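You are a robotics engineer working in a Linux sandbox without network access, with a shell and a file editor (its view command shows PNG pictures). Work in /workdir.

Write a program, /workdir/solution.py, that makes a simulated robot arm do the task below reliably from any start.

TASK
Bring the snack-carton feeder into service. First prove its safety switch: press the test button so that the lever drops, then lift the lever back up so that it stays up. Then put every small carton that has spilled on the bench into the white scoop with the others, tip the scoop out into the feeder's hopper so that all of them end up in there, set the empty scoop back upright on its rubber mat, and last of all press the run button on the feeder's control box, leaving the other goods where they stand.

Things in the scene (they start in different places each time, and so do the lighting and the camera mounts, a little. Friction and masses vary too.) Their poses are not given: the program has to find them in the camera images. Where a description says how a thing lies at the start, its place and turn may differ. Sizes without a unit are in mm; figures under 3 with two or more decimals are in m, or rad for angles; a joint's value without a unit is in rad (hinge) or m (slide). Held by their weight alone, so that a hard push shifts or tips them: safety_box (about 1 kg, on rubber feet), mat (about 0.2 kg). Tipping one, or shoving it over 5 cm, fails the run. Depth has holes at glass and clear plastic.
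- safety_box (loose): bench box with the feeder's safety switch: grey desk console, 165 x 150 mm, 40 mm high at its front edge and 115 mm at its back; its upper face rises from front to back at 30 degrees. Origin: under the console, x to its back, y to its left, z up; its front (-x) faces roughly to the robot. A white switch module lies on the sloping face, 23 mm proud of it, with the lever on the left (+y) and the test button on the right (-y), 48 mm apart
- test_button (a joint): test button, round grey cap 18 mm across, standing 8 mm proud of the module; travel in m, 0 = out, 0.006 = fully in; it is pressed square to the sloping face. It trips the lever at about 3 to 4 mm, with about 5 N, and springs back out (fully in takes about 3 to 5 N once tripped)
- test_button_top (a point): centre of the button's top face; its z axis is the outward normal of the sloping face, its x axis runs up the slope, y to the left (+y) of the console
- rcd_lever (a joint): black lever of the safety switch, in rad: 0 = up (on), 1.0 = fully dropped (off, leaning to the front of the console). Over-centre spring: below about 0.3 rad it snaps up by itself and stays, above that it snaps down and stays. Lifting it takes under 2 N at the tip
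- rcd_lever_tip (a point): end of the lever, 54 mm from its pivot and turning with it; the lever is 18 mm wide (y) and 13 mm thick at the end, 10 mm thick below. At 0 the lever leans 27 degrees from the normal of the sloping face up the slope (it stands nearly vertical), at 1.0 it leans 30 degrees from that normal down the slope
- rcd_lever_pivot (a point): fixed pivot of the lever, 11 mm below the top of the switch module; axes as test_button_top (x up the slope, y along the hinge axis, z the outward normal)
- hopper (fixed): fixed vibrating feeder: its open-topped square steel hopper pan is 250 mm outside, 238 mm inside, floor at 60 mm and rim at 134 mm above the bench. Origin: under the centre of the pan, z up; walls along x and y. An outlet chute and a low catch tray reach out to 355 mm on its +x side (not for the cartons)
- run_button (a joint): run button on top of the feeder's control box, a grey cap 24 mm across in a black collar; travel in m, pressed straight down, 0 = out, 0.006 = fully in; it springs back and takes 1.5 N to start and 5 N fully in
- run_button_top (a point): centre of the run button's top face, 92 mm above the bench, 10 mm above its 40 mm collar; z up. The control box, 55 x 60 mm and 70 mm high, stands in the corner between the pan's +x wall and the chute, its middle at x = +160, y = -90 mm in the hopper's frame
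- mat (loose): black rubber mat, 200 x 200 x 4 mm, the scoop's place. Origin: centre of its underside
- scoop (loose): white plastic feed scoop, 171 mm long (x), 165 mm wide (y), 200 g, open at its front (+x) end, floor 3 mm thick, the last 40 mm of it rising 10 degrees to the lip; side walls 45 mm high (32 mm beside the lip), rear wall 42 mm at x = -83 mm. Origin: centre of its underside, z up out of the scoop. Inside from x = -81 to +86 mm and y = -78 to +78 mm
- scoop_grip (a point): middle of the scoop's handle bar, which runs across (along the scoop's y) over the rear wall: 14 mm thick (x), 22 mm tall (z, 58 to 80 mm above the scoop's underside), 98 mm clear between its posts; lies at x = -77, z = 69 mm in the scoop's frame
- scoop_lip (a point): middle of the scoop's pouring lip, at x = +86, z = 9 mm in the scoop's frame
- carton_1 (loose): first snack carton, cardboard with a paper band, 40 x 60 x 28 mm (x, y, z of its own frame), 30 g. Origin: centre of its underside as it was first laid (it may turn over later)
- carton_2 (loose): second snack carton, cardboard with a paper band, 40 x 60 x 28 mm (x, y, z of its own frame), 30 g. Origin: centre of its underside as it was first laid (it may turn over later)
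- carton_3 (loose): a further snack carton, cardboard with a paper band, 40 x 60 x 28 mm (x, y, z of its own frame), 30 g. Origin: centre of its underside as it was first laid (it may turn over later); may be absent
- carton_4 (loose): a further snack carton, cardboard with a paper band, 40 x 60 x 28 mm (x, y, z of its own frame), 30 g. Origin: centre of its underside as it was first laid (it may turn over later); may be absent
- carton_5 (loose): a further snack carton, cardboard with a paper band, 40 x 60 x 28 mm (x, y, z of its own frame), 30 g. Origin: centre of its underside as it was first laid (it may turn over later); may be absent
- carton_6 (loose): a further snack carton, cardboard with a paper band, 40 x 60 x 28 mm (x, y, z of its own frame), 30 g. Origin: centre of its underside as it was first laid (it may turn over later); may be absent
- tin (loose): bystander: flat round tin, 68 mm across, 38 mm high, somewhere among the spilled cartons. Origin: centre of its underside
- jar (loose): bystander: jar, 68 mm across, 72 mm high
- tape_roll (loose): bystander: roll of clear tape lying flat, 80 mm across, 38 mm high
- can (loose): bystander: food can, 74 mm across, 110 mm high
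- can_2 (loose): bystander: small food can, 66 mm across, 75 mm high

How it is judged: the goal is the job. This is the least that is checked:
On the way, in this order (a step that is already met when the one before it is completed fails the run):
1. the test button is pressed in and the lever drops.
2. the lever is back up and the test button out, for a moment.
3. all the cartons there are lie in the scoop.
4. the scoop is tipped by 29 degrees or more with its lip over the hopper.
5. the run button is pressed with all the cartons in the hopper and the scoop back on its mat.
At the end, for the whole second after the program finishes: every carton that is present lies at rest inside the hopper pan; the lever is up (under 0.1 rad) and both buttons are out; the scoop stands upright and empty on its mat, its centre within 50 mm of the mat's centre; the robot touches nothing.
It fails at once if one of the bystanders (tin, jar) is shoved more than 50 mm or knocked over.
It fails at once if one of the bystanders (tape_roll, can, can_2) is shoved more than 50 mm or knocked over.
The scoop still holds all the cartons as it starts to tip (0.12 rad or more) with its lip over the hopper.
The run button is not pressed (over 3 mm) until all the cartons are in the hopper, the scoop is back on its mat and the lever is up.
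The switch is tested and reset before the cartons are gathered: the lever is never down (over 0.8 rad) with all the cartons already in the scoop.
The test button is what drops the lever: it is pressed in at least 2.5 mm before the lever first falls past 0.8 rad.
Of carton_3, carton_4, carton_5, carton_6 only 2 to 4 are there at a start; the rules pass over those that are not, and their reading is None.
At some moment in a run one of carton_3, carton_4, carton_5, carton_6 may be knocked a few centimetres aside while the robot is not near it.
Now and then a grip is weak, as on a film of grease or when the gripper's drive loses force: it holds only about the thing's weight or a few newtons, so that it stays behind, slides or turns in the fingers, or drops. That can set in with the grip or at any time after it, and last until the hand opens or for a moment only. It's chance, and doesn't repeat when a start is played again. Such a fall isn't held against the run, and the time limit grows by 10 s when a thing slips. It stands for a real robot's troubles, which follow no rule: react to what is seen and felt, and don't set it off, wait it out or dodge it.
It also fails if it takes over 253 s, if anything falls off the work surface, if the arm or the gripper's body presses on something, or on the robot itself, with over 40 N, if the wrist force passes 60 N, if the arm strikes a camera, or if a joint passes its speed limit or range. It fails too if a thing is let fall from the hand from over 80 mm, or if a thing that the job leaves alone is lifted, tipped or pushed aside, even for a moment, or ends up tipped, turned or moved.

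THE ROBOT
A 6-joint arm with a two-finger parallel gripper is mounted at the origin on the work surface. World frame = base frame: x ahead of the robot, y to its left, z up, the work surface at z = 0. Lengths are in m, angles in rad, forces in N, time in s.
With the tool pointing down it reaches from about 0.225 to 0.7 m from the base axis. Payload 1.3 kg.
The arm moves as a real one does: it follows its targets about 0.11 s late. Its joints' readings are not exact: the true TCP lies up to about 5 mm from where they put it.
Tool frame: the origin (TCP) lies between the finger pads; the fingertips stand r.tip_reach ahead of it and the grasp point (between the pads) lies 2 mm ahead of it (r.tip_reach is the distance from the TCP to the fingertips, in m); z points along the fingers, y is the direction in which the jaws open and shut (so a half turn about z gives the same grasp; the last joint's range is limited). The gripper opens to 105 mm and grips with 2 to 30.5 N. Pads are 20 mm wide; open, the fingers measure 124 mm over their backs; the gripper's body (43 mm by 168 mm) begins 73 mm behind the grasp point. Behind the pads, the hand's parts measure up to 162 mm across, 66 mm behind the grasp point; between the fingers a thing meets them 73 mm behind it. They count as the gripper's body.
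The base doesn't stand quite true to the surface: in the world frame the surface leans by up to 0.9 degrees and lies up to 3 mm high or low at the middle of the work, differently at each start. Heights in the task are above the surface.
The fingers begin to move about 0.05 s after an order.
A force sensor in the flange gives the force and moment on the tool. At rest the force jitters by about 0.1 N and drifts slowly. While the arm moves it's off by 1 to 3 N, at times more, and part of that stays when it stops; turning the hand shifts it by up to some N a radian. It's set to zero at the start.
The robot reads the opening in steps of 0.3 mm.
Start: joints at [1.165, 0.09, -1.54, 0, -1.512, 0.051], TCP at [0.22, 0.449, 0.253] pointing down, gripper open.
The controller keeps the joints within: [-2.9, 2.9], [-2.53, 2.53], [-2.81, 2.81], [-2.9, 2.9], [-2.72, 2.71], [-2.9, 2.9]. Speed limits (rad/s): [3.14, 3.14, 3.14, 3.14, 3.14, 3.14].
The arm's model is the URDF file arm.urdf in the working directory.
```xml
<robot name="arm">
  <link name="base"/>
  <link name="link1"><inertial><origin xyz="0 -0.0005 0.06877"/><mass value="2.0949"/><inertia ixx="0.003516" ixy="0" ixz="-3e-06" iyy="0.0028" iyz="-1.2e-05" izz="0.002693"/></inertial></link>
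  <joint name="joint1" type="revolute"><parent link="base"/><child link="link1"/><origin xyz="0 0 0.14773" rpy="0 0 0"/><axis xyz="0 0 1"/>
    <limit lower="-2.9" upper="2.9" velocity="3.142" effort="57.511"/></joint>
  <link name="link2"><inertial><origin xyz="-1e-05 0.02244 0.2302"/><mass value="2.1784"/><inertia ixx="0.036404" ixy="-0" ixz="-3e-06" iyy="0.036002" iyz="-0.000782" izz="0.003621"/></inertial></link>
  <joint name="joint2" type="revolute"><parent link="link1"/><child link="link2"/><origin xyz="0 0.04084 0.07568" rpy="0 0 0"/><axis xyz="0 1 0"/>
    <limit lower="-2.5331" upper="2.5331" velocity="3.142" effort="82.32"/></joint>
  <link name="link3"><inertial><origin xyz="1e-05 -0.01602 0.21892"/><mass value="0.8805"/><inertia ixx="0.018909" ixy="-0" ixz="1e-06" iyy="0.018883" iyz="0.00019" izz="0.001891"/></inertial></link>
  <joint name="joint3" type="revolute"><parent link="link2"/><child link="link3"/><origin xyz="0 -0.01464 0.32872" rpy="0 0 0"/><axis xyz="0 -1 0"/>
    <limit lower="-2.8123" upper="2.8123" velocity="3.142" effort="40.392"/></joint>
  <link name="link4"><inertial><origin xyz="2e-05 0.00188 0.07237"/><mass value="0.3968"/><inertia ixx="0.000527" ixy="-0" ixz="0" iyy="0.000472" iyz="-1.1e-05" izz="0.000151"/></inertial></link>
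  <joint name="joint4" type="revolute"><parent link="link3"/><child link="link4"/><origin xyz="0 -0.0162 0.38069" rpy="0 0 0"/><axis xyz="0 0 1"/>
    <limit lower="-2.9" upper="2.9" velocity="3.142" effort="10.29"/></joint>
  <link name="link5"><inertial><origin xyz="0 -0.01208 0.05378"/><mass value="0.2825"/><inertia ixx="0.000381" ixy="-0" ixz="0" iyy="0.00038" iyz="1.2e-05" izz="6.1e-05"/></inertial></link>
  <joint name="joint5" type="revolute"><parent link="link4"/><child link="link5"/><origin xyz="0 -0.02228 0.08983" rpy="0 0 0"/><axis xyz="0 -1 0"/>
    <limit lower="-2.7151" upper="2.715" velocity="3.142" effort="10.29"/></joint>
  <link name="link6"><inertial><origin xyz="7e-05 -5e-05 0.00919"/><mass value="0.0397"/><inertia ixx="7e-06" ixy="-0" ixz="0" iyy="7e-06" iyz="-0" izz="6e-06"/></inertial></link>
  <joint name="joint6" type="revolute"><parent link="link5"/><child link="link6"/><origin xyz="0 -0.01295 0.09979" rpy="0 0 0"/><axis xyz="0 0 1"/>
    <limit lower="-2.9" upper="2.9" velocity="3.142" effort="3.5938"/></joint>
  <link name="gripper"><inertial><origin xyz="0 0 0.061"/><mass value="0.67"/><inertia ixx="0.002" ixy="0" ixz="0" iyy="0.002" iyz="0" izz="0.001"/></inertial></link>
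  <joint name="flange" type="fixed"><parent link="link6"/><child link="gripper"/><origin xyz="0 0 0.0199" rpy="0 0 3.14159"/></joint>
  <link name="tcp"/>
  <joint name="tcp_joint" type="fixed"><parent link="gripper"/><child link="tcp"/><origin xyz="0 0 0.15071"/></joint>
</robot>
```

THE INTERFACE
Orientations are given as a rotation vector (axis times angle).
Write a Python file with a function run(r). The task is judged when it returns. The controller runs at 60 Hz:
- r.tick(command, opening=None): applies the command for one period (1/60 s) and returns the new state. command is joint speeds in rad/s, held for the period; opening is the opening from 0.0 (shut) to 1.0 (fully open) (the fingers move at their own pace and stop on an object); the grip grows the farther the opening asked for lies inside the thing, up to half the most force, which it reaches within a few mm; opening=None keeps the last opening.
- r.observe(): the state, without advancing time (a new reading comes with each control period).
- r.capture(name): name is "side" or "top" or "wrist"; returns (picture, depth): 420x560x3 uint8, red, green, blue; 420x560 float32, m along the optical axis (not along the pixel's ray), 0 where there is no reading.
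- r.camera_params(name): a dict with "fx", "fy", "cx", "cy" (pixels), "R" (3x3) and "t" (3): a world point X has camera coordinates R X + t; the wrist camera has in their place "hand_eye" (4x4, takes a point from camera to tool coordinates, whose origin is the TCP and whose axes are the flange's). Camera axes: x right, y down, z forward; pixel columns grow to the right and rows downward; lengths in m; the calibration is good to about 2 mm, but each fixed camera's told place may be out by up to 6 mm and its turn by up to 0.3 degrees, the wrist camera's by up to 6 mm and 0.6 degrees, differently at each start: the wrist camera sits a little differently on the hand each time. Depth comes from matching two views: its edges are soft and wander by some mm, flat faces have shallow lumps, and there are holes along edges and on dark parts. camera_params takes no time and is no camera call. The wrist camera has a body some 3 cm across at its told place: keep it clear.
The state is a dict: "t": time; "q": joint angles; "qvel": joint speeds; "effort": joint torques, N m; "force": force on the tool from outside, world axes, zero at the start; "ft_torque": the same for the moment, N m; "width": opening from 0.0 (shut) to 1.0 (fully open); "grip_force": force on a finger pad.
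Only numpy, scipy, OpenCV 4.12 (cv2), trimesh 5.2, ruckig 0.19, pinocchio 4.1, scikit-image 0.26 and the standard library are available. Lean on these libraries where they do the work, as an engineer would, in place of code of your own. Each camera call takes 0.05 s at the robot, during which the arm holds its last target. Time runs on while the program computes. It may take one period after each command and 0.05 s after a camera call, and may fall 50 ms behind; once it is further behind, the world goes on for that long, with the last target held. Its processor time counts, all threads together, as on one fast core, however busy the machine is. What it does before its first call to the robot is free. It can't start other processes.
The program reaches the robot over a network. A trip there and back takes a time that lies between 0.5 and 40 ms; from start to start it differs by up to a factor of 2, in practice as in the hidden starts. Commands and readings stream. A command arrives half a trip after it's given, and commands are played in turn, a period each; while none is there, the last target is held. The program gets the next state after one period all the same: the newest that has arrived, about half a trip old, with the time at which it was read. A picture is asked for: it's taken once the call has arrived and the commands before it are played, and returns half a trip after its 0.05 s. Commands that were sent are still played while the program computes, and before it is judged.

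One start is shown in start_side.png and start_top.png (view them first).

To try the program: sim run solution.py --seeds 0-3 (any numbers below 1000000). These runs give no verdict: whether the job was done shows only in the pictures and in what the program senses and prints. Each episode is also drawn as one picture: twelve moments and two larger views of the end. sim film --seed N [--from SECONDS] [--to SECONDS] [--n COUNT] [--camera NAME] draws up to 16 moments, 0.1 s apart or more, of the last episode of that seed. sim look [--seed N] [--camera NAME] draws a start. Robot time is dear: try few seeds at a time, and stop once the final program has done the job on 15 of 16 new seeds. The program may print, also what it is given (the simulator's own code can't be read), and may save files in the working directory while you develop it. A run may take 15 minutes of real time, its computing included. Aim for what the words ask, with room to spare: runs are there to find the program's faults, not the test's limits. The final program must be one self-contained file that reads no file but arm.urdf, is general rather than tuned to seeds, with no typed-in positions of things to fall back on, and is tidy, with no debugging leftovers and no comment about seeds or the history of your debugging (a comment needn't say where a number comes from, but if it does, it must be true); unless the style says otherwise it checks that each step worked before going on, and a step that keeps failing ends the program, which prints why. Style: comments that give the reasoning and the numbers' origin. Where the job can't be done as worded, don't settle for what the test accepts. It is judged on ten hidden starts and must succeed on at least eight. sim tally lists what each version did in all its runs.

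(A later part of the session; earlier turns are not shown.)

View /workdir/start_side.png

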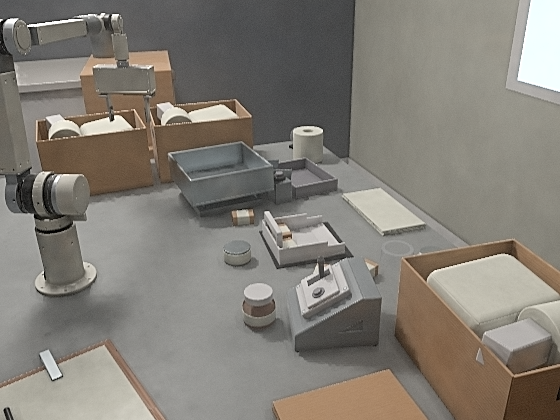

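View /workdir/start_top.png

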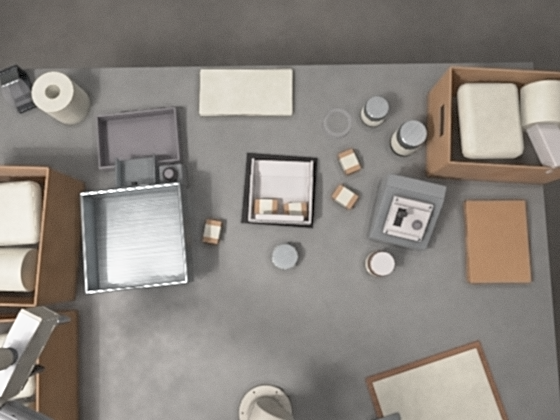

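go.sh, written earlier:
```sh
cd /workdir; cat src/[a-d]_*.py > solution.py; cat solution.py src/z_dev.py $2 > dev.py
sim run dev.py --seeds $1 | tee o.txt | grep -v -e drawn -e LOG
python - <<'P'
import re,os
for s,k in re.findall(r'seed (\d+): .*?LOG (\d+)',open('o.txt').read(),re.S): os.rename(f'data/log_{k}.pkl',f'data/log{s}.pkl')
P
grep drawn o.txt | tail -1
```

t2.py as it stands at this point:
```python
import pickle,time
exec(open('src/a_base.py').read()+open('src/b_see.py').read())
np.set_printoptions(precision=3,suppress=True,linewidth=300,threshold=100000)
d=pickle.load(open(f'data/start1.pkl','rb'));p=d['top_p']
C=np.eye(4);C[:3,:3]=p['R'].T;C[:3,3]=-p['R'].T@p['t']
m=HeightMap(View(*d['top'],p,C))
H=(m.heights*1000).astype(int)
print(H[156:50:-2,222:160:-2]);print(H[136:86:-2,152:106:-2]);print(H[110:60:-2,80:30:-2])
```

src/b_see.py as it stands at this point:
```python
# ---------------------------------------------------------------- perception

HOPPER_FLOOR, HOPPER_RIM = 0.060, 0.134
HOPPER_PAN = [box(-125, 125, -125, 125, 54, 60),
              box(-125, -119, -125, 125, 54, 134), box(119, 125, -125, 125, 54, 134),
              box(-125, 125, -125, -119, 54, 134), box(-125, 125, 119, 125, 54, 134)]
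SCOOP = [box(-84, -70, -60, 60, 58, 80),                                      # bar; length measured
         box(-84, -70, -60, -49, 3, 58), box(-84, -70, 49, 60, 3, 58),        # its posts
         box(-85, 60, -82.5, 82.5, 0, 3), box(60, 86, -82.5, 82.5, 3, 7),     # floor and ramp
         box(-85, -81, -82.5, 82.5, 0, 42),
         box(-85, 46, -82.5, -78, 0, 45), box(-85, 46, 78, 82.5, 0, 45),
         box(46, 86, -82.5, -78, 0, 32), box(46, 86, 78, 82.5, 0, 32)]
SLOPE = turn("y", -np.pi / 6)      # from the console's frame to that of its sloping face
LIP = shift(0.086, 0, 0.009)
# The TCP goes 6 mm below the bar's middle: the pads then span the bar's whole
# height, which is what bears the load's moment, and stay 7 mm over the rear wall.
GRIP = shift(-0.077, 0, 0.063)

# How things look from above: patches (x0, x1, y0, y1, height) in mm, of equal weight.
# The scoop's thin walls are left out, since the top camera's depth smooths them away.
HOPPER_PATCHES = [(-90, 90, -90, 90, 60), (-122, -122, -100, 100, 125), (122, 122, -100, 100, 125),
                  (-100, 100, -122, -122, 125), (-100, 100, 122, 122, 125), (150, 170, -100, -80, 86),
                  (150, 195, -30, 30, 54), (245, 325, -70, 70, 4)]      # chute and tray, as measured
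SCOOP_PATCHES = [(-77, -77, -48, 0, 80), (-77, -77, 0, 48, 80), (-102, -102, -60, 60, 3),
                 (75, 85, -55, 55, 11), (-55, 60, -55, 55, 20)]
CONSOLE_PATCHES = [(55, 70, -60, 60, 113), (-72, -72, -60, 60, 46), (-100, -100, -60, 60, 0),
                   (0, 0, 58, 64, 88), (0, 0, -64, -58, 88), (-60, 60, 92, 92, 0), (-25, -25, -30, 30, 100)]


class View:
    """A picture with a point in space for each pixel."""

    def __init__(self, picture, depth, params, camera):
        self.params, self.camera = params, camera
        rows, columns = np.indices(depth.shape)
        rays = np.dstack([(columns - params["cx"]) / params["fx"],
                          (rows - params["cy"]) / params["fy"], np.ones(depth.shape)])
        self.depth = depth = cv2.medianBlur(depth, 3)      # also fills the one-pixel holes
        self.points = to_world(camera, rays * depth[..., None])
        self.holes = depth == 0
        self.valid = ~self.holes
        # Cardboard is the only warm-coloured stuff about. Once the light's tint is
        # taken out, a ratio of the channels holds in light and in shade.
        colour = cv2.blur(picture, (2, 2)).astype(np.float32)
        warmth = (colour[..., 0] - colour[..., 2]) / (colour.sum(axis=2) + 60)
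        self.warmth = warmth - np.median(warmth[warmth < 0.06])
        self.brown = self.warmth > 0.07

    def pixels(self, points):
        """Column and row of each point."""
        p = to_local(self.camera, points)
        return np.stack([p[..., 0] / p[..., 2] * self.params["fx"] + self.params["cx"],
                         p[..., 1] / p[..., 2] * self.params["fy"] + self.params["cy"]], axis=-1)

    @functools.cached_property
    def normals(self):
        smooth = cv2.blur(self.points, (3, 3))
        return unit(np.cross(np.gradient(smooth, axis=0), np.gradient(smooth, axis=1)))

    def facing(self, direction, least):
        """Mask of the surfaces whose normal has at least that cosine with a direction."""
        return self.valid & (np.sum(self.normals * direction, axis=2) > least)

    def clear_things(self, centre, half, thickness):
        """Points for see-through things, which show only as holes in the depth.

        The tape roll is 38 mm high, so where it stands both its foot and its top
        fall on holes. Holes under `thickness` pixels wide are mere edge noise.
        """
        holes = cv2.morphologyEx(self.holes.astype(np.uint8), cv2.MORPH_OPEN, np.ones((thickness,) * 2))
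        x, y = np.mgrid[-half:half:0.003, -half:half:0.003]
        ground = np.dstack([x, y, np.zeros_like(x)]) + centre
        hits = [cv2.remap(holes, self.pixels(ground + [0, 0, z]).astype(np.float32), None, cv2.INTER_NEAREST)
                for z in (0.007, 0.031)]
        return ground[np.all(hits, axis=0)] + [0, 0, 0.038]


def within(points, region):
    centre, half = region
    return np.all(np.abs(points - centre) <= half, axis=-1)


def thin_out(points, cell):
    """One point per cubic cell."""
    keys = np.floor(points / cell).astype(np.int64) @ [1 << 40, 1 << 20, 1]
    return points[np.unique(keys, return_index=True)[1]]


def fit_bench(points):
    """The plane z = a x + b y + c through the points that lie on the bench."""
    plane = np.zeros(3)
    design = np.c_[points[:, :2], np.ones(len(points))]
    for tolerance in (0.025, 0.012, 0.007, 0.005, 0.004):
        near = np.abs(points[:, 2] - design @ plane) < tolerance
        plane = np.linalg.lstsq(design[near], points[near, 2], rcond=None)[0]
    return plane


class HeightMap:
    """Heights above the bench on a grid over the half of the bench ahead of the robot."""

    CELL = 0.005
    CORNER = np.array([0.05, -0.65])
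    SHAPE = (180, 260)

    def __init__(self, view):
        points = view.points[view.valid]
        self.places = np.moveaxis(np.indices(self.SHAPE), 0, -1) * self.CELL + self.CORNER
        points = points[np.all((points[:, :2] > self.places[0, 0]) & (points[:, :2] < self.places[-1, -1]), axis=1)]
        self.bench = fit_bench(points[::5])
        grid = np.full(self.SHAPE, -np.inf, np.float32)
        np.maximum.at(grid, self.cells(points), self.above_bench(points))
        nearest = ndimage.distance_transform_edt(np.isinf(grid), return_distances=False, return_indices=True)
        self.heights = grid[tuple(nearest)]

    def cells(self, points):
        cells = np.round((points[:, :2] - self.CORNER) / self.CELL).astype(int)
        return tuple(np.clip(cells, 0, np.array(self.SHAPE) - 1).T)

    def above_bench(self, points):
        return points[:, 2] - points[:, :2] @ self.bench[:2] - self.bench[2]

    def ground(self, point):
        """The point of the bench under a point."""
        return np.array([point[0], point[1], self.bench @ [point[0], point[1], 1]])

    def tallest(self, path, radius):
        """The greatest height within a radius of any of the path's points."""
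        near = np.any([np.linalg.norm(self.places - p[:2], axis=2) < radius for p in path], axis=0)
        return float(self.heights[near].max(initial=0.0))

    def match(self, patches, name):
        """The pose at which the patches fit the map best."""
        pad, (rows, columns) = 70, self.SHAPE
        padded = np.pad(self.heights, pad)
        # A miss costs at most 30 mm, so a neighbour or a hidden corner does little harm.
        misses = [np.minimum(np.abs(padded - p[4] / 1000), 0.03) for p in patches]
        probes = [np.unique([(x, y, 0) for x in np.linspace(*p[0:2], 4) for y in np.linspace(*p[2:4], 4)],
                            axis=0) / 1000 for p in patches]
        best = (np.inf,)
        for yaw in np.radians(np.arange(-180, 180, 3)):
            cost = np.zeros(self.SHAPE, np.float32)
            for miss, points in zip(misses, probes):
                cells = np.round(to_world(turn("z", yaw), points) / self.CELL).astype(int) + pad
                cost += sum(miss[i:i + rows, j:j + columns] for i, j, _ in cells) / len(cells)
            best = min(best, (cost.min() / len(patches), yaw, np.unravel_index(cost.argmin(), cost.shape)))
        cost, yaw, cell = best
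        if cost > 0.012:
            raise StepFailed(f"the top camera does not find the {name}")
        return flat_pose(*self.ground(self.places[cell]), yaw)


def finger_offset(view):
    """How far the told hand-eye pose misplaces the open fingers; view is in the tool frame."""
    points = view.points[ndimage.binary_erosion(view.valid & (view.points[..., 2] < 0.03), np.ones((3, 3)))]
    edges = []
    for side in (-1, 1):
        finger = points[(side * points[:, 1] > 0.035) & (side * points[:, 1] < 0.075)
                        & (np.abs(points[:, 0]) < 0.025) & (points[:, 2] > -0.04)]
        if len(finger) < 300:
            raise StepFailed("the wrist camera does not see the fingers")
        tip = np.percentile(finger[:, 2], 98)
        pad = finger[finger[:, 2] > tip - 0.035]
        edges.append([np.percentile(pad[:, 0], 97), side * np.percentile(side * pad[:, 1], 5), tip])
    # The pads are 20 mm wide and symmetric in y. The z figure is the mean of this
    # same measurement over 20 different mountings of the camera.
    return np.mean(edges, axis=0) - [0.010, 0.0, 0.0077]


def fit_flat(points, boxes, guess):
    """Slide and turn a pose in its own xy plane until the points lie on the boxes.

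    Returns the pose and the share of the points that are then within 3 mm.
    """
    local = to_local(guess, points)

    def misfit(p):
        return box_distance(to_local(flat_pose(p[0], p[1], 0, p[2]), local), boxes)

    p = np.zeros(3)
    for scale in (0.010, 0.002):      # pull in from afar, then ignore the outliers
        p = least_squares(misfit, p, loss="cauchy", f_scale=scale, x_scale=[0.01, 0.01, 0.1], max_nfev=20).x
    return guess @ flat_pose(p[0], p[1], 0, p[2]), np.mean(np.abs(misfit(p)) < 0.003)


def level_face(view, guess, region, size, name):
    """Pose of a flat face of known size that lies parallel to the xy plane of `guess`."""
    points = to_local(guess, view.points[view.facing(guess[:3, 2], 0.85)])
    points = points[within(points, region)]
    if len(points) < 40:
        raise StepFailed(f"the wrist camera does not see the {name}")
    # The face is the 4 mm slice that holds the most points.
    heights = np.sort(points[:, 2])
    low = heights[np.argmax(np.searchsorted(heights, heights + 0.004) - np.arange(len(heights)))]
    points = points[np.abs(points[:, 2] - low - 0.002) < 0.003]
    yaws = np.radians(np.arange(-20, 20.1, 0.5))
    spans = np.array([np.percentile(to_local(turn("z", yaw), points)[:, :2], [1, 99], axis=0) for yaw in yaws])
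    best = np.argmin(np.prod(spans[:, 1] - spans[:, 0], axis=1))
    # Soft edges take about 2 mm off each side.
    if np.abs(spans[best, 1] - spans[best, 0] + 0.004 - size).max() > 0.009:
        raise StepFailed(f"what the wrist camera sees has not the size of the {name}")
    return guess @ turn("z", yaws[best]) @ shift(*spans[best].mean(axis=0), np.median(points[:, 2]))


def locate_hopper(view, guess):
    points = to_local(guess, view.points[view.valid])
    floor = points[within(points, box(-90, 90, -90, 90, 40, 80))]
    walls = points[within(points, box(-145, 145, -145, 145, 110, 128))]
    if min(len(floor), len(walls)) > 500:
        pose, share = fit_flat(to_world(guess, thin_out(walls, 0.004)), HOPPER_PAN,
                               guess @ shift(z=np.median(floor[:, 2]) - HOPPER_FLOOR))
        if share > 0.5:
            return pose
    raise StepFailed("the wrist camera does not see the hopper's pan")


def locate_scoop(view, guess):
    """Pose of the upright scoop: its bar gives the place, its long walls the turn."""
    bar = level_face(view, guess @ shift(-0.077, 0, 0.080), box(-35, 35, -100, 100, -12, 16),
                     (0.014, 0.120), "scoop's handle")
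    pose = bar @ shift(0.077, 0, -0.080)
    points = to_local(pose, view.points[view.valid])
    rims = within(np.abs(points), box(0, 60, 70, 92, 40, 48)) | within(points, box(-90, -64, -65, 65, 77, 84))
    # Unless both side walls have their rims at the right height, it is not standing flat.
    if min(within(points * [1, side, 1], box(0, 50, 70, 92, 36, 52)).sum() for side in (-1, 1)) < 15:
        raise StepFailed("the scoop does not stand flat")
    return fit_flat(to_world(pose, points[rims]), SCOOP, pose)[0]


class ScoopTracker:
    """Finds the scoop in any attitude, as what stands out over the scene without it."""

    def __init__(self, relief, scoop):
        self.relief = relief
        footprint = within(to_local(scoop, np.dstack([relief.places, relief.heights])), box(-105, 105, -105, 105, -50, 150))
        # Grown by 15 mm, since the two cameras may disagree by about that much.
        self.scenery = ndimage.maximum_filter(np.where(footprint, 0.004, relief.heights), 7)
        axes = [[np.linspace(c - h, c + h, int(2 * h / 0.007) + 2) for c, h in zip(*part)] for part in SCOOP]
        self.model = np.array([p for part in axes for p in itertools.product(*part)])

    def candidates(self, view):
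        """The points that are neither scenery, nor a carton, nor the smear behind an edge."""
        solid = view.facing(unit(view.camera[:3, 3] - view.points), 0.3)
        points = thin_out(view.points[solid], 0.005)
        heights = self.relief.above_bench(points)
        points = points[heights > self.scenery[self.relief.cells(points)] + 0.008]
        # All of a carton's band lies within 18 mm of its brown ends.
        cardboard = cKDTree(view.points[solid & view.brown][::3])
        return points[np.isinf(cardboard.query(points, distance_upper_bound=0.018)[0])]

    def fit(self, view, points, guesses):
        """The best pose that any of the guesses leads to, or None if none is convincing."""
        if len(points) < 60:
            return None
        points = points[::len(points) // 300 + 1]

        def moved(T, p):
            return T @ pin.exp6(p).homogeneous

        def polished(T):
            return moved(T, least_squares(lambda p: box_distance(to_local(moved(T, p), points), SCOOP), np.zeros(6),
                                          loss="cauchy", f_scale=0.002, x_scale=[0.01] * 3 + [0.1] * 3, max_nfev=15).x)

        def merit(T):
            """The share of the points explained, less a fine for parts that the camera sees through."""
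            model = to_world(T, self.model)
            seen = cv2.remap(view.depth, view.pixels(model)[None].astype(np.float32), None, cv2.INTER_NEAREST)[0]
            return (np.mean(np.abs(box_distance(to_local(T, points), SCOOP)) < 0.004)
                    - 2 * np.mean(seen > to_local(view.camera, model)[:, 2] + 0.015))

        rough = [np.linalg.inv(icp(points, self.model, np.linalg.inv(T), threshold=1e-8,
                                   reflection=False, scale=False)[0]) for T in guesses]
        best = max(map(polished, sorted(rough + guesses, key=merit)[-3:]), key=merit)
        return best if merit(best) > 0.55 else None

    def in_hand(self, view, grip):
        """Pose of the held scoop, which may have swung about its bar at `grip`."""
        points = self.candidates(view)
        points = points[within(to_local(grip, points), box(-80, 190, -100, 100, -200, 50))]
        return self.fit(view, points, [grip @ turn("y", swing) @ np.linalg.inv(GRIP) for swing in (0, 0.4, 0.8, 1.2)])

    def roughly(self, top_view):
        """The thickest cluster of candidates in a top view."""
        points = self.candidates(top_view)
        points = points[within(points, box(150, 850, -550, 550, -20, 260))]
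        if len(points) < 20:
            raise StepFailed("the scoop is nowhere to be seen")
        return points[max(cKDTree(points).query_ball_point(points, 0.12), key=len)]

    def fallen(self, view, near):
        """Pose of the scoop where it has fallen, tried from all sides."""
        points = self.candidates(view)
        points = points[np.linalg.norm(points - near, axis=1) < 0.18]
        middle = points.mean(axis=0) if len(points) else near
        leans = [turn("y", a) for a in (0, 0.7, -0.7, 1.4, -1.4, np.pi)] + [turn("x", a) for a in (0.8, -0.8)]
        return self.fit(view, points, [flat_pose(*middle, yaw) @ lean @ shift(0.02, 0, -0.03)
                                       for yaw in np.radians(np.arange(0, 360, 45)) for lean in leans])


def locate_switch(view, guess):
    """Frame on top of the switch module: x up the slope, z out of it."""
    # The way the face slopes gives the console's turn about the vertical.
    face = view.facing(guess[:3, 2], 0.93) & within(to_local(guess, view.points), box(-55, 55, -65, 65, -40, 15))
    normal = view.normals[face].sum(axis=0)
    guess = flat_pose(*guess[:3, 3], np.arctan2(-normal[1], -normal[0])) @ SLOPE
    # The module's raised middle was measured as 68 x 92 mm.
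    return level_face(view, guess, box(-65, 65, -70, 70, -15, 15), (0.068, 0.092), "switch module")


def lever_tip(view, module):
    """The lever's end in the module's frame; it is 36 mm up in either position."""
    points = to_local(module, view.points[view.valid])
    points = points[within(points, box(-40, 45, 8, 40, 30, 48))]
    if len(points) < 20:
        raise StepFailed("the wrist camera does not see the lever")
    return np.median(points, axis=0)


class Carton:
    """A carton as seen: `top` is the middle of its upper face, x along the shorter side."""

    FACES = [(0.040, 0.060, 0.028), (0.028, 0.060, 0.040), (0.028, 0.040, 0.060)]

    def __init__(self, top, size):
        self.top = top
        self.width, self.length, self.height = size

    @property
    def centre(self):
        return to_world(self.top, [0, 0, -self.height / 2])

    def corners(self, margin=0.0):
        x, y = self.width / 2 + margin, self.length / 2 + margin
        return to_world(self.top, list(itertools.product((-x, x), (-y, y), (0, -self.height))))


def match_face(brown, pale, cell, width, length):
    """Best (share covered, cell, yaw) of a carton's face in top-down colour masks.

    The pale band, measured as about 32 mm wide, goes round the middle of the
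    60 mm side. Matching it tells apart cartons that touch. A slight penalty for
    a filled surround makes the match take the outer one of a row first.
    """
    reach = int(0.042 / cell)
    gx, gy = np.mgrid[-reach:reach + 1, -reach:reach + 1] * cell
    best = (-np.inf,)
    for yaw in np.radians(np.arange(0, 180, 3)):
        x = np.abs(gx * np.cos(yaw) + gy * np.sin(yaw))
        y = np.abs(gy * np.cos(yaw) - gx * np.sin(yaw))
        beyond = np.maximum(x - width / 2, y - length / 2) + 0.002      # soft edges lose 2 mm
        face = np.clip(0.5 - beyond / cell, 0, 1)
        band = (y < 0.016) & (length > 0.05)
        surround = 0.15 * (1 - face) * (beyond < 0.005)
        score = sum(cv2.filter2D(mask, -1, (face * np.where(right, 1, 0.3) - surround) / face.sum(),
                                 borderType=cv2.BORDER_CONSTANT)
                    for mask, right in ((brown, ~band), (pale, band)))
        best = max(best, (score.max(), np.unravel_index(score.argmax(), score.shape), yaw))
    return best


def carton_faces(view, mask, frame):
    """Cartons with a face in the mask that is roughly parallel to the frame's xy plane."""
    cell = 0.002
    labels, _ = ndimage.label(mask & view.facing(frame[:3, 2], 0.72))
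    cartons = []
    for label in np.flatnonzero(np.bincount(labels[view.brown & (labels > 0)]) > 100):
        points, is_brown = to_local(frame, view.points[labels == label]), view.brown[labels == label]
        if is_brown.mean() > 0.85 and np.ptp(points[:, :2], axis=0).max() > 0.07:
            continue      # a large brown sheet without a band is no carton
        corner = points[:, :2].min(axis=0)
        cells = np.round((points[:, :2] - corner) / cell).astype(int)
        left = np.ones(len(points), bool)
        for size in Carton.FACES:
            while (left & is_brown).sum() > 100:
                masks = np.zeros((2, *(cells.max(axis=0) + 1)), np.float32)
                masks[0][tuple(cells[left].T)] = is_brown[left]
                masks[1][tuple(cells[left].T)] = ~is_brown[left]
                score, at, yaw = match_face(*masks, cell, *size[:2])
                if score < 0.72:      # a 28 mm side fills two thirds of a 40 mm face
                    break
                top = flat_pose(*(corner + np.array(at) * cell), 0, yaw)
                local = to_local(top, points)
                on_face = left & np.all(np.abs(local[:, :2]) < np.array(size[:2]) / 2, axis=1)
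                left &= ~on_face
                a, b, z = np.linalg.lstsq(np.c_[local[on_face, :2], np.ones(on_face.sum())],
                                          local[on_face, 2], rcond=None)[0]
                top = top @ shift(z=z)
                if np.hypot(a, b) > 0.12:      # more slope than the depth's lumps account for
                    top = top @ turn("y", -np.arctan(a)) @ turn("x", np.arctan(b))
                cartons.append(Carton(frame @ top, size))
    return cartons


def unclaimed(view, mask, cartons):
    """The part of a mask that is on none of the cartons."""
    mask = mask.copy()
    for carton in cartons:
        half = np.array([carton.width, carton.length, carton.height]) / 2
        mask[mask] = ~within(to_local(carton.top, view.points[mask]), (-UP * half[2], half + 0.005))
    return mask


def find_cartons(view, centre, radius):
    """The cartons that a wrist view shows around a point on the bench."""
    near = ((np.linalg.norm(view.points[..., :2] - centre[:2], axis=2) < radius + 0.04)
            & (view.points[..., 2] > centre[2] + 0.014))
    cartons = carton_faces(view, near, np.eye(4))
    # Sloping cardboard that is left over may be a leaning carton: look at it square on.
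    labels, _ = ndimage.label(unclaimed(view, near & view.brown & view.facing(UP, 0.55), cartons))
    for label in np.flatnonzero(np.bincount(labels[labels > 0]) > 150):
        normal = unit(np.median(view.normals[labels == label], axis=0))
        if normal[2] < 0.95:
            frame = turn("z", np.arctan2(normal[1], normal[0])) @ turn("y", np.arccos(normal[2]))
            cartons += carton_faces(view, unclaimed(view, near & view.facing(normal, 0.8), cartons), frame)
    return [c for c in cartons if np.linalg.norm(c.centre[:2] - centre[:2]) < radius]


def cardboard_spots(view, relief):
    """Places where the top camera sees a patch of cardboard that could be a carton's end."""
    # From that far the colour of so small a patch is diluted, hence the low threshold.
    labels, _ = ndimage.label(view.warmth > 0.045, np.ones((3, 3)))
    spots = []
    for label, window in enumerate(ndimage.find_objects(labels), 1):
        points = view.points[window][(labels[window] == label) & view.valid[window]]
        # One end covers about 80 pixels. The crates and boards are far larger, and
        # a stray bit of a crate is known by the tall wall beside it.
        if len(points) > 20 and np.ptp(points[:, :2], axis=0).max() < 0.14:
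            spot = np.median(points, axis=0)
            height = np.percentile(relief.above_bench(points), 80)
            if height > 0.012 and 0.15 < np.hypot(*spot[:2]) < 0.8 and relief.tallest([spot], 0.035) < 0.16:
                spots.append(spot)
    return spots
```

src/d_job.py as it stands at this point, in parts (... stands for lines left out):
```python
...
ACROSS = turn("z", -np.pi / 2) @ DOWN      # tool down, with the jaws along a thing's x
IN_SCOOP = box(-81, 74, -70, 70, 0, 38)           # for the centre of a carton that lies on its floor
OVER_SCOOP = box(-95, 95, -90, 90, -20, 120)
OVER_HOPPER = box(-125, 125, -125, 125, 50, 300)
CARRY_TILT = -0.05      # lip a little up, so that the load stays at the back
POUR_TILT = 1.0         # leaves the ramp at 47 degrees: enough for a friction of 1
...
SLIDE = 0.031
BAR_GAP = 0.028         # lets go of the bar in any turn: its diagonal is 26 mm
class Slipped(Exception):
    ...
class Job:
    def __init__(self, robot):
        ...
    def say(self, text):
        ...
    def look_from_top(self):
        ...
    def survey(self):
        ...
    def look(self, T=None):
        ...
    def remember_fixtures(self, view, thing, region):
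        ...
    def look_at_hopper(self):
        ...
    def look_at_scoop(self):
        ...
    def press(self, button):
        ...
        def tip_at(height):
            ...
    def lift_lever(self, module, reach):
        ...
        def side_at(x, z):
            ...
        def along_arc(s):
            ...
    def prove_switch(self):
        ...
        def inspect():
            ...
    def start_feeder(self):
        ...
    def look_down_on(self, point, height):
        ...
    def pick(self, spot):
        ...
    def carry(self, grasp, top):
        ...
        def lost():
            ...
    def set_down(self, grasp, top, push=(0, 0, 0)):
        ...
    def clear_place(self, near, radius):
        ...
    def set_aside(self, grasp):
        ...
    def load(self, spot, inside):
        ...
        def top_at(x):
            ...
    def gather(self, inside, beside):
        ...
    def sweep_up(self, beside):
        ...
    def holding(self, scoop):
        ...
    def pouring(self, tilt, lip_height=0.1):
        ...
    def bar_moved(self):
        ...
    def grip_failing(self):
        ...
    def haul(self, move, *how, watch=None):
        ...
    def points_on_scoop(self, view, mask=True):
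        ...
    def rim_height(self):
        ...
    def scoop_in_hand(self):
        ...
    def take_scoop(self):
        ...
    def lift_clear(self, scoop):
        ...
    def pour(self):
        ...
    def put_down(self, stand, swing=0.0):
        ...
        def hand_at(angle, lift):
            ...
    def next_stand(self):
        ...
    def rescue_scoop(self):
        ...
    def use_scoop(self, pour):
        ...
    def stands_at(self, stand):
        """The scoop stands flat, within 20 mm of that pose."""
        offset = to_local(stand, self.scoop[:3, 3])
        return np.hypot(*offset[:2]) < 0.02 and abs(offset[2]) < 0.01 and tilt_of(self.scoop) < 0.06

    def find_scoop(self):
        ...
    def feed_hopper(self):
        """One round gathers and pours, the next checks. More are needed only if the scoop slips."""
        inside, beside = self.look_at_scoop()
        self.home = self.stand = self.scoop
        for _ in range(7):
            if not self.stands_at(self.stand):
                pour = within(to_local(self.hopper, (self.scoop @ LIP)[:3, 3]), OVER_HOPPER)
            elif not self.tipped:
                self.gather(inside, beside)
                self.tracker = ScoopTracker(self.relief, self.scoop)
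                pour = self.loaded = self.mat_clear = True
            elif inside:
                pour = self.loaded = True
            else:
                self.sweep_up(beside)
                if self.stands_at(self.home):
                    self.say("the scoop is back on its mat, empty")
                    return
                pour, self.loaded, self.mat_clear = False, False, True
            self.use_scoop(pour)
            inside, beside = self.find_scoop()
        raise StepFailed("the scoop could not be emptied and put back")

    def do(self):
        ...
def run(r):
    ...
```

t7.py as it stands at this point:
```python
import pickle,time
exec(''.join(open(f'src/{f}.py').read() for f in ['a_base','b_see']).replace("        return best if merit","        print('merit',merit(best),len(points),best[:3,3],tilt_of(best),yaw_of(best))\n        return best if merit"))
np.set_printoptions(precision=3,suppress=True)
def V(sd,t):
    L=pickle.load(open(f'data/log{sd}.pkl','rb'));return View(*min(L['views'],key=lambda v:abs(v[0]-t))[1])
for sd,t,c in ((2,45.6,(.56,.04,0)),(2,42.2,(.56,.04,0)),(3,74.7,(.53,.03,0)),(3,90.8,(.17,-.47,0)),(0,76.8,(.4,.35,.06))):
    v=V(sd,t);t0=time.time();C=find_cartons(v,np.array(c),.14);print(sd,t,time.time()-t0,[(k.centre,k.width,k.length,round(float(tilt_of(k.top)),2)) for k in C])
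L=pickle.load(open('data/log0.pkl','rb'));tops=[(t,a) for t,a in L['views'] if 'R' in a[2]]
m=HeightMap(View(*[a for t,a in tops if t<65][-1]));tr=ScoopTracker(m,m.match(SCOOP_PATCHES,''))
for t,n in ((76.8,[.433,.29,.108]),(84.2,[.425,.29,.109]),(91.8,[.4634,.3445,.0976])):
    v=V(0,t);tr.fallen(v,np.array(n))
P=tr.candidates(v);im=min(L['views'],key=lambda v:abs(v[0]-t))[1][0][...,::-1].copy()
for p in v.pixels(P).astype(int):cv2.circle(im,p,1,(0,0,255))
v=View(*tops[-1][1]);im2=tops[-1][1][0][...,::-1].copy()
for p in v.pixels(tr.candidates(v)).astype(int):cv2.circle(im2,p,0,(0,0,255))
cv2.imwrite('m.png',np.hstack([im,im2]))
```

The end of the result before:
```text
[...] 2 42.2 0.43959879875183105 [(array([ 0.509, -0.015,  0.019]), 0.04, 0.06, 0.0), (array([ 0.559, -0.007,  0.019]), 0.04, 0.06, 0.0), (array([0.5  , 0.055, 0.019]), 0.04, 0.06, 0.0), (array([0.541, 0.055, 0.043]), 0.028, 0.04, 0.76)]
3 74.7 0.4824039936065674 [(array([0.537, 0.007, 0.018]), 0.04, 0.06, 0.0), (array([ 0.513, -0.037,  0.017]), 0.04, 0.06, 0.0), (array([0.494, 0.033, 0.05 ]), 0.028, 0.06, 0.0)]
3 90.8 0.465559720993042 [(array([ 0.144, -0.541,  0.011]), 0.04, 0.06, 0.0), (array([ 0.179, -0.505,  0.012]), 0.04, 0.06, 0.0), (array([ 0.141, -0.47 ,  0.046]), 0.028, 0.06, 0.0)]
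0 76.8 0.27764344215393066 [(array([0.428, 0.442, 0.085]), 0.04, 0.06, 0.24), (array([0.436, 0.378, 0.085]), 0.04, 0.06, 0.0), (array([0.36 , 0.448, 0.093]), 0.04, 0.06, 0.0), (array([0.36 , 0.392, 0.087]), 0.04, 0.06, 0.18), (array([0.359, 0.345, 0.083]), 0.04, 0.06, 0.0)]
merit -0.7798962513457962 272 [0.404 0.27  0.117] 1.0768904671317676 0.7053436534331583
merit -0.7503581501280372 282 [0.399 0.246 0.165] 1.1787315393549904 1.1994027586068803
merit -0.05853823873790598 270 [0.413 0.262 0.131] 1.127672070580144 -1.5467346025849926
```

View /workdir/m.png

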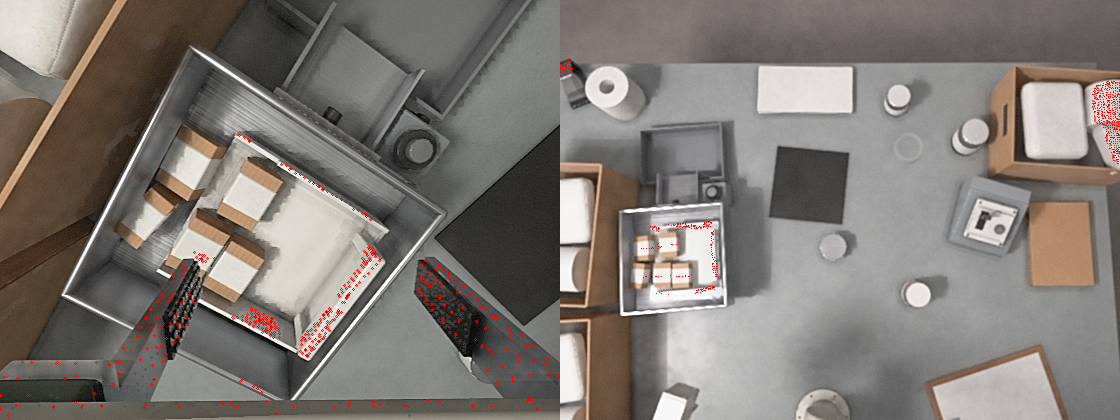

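```bash
cd /workdir; python - <<'E'
def rep(a,b):
    global s
    assert a in s,a
    s=s.replace(a,b)
s=open('src/b_see.py').read()
rep('''relief, scoop):
        self.relief = relief
''','''relief, scoop, hopper):
        self.relief, self.hopper = relief, hopper
''')
rep('''        points = points[heights > self.scenery[self.relief.cells(points)] + 0.008]
''','''        in_pan = within(to_local(self.hopper, points), box(-114, 114, -114, 114, 68, 300))
        points = points[in_pan | (heights > self.scenery[self.relief.cells(points)] + 0.008)]
''')
rep("within 18 mm of","within 20 mm of");rep("upper_bound=0.018","upper_bound=0.020")
rep("key=merit)[-3:]","key=merit)[-5:]")
open('src/b_see.py','w').write(s)
s=open('src/d_job.py').read();rep("ScoopTracker(self.relief, self.scoop)","ScoopTracker(self.relief, self.scoop, self.hopper)");open('src/d_job.py','w').write(s)
s=open('t7.py').read()
rep("m.match(SCOOP_PATCHES,''))","m.match(SCOOP_PATCHES,''),flat_pose(.4039,.3533,.0053,.077))")
rep("v=V(0,t);","v=V(0,t);v.valid&=~ndimage.binary_dilation(v.valid&(v.points[...,2]>.22),iterations=4);")
open('t7.py','w').write(s)
E
python t7.py | grep merit;  time bash go.sh 0,2,3 src/inj1.py | grep -v -e '  grasp.* 0.4  '
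```

```text
merit 0.8614813575008122 169 [0.402 0.331 0.065] 0.01740871985019137 1.662437848058253
merit 0.7858066014007662 172 [0.402 0.333 0.071] 0.0863341327122336 1.649802940330561
merit 0.9240582964136078 249 [0.403 0.332 0.066] 0.0251602927107201 1.6566894619482788
seed 0: ran (122.64 s, 4.51 s of it while the program computed)
  peaks (forces smoothed over 0.04 s; joint_speed as a share of its limit): {'wrist_N': 21.65, 'joint_speed': 0.72}
  printed:
      18.2 s  3 cartons are in the scoop
        grasp [0.471  0.1965 0.0184] 0.04 0.06 [ 4.8154  0.06    0.0106 -0.9659]
      24.9 s  moving a carton into the open, to take it afresh
      42.4 s  4 cartons are in the scoop
      55.9 s  5 cartons are in the scoop
        rim 2947 0.0458
        rim 2856 0.0451
        INJECT pour 69.8 20
      70.0 s  the grip on the scoop is not holding
        in hand None
      71.7 s  looking for the scoop
        fallen [0.4092 0.2754 0.1046] (array([0.4033, 0.334 , 0.0687]), np.float64(0.058696565395830576), np.float64(1.647153790747234))
        rim 804 0.0201
        rim 0 0
      82.4 s  the grip on the scoop is not holding
      84.4 s  looking for the scoop
        fallen [0.4055 0.2871 0.0973] (array([0.4036, 0.345 , 0.0652]), np.float64(0.017564144467408182), np.float64(1.6495238695701262))
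        rim 3227 0.0448
        rim 2915 0.0423
        left 0
     112.9 s  no carton is left outside the hopper; 5 of 5 show whole in it
     112.9 s  the scoop is back on its mat, empty
     120.6 s  pressed 7.8 mm deep with 8.8 N
    Done: the feeder is in service.
seed 2: ran (83.66 s, 2.98 s of it while the program computed)
  peaks (forces smoothed over 0.04 s; joint_speed as a share of its limit): {'wrist_N': 11.0, 'joint_speed': 0.72}
  printed:
      18.6 s  3 cartons are in the scoop
      32.2 s  4 cartons are in the scoop
        rim 2553 0.0444
        rim 2476 0.0443
        INJECT pour 41.9 21.5
      42.2 s  the grip on the scoop is not holding
        in hand None
        rim 2747 0.0444
        rim 2768 0.0442
        left 0
      74.4 s  no carton is left outside the hopper; 4 of 4 show whole in it
      74.4 s  the scoop is back on its mat, empty
      81.7 s  pressed 6.8 mm deep with 8.8 N
    Done: the feeder is in service.
seed 3: ran (65.31 s, 3.25 s of it while the program computed)
  peaks (forces smoothed over 0.04 s; joint_speed as a share of its limit): {'wrist_N': 4.63, 'joint_speed': 0.71}
  printed:
      19.1 s  3 cartons are in the scoop
      31.7 s  4 cartons are in the scoop
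      45.1 s  5 cartons are in the scoop
        rim 2606 0.047
        rim 2584 0.0462
        INJECT pour 56.8 27
      57.0 s  the grip on the scoop is not holding
        in hand None
      58.6 s  looking for the scoop
        fallen [0.425  0.3371 0.0792] None
        fallen [0.425  0.3371 0.0792] None
        fallen [0.425  0.3371 0.0792] None
    Stopped: the scoop has fallen, and how it lies cannot be made out.
3 run
seed 3 drawn, picture: /workdir/pics/film_59_3.png

real	2m18.581s
user	0m0.072s
sys	0m0.033s
```

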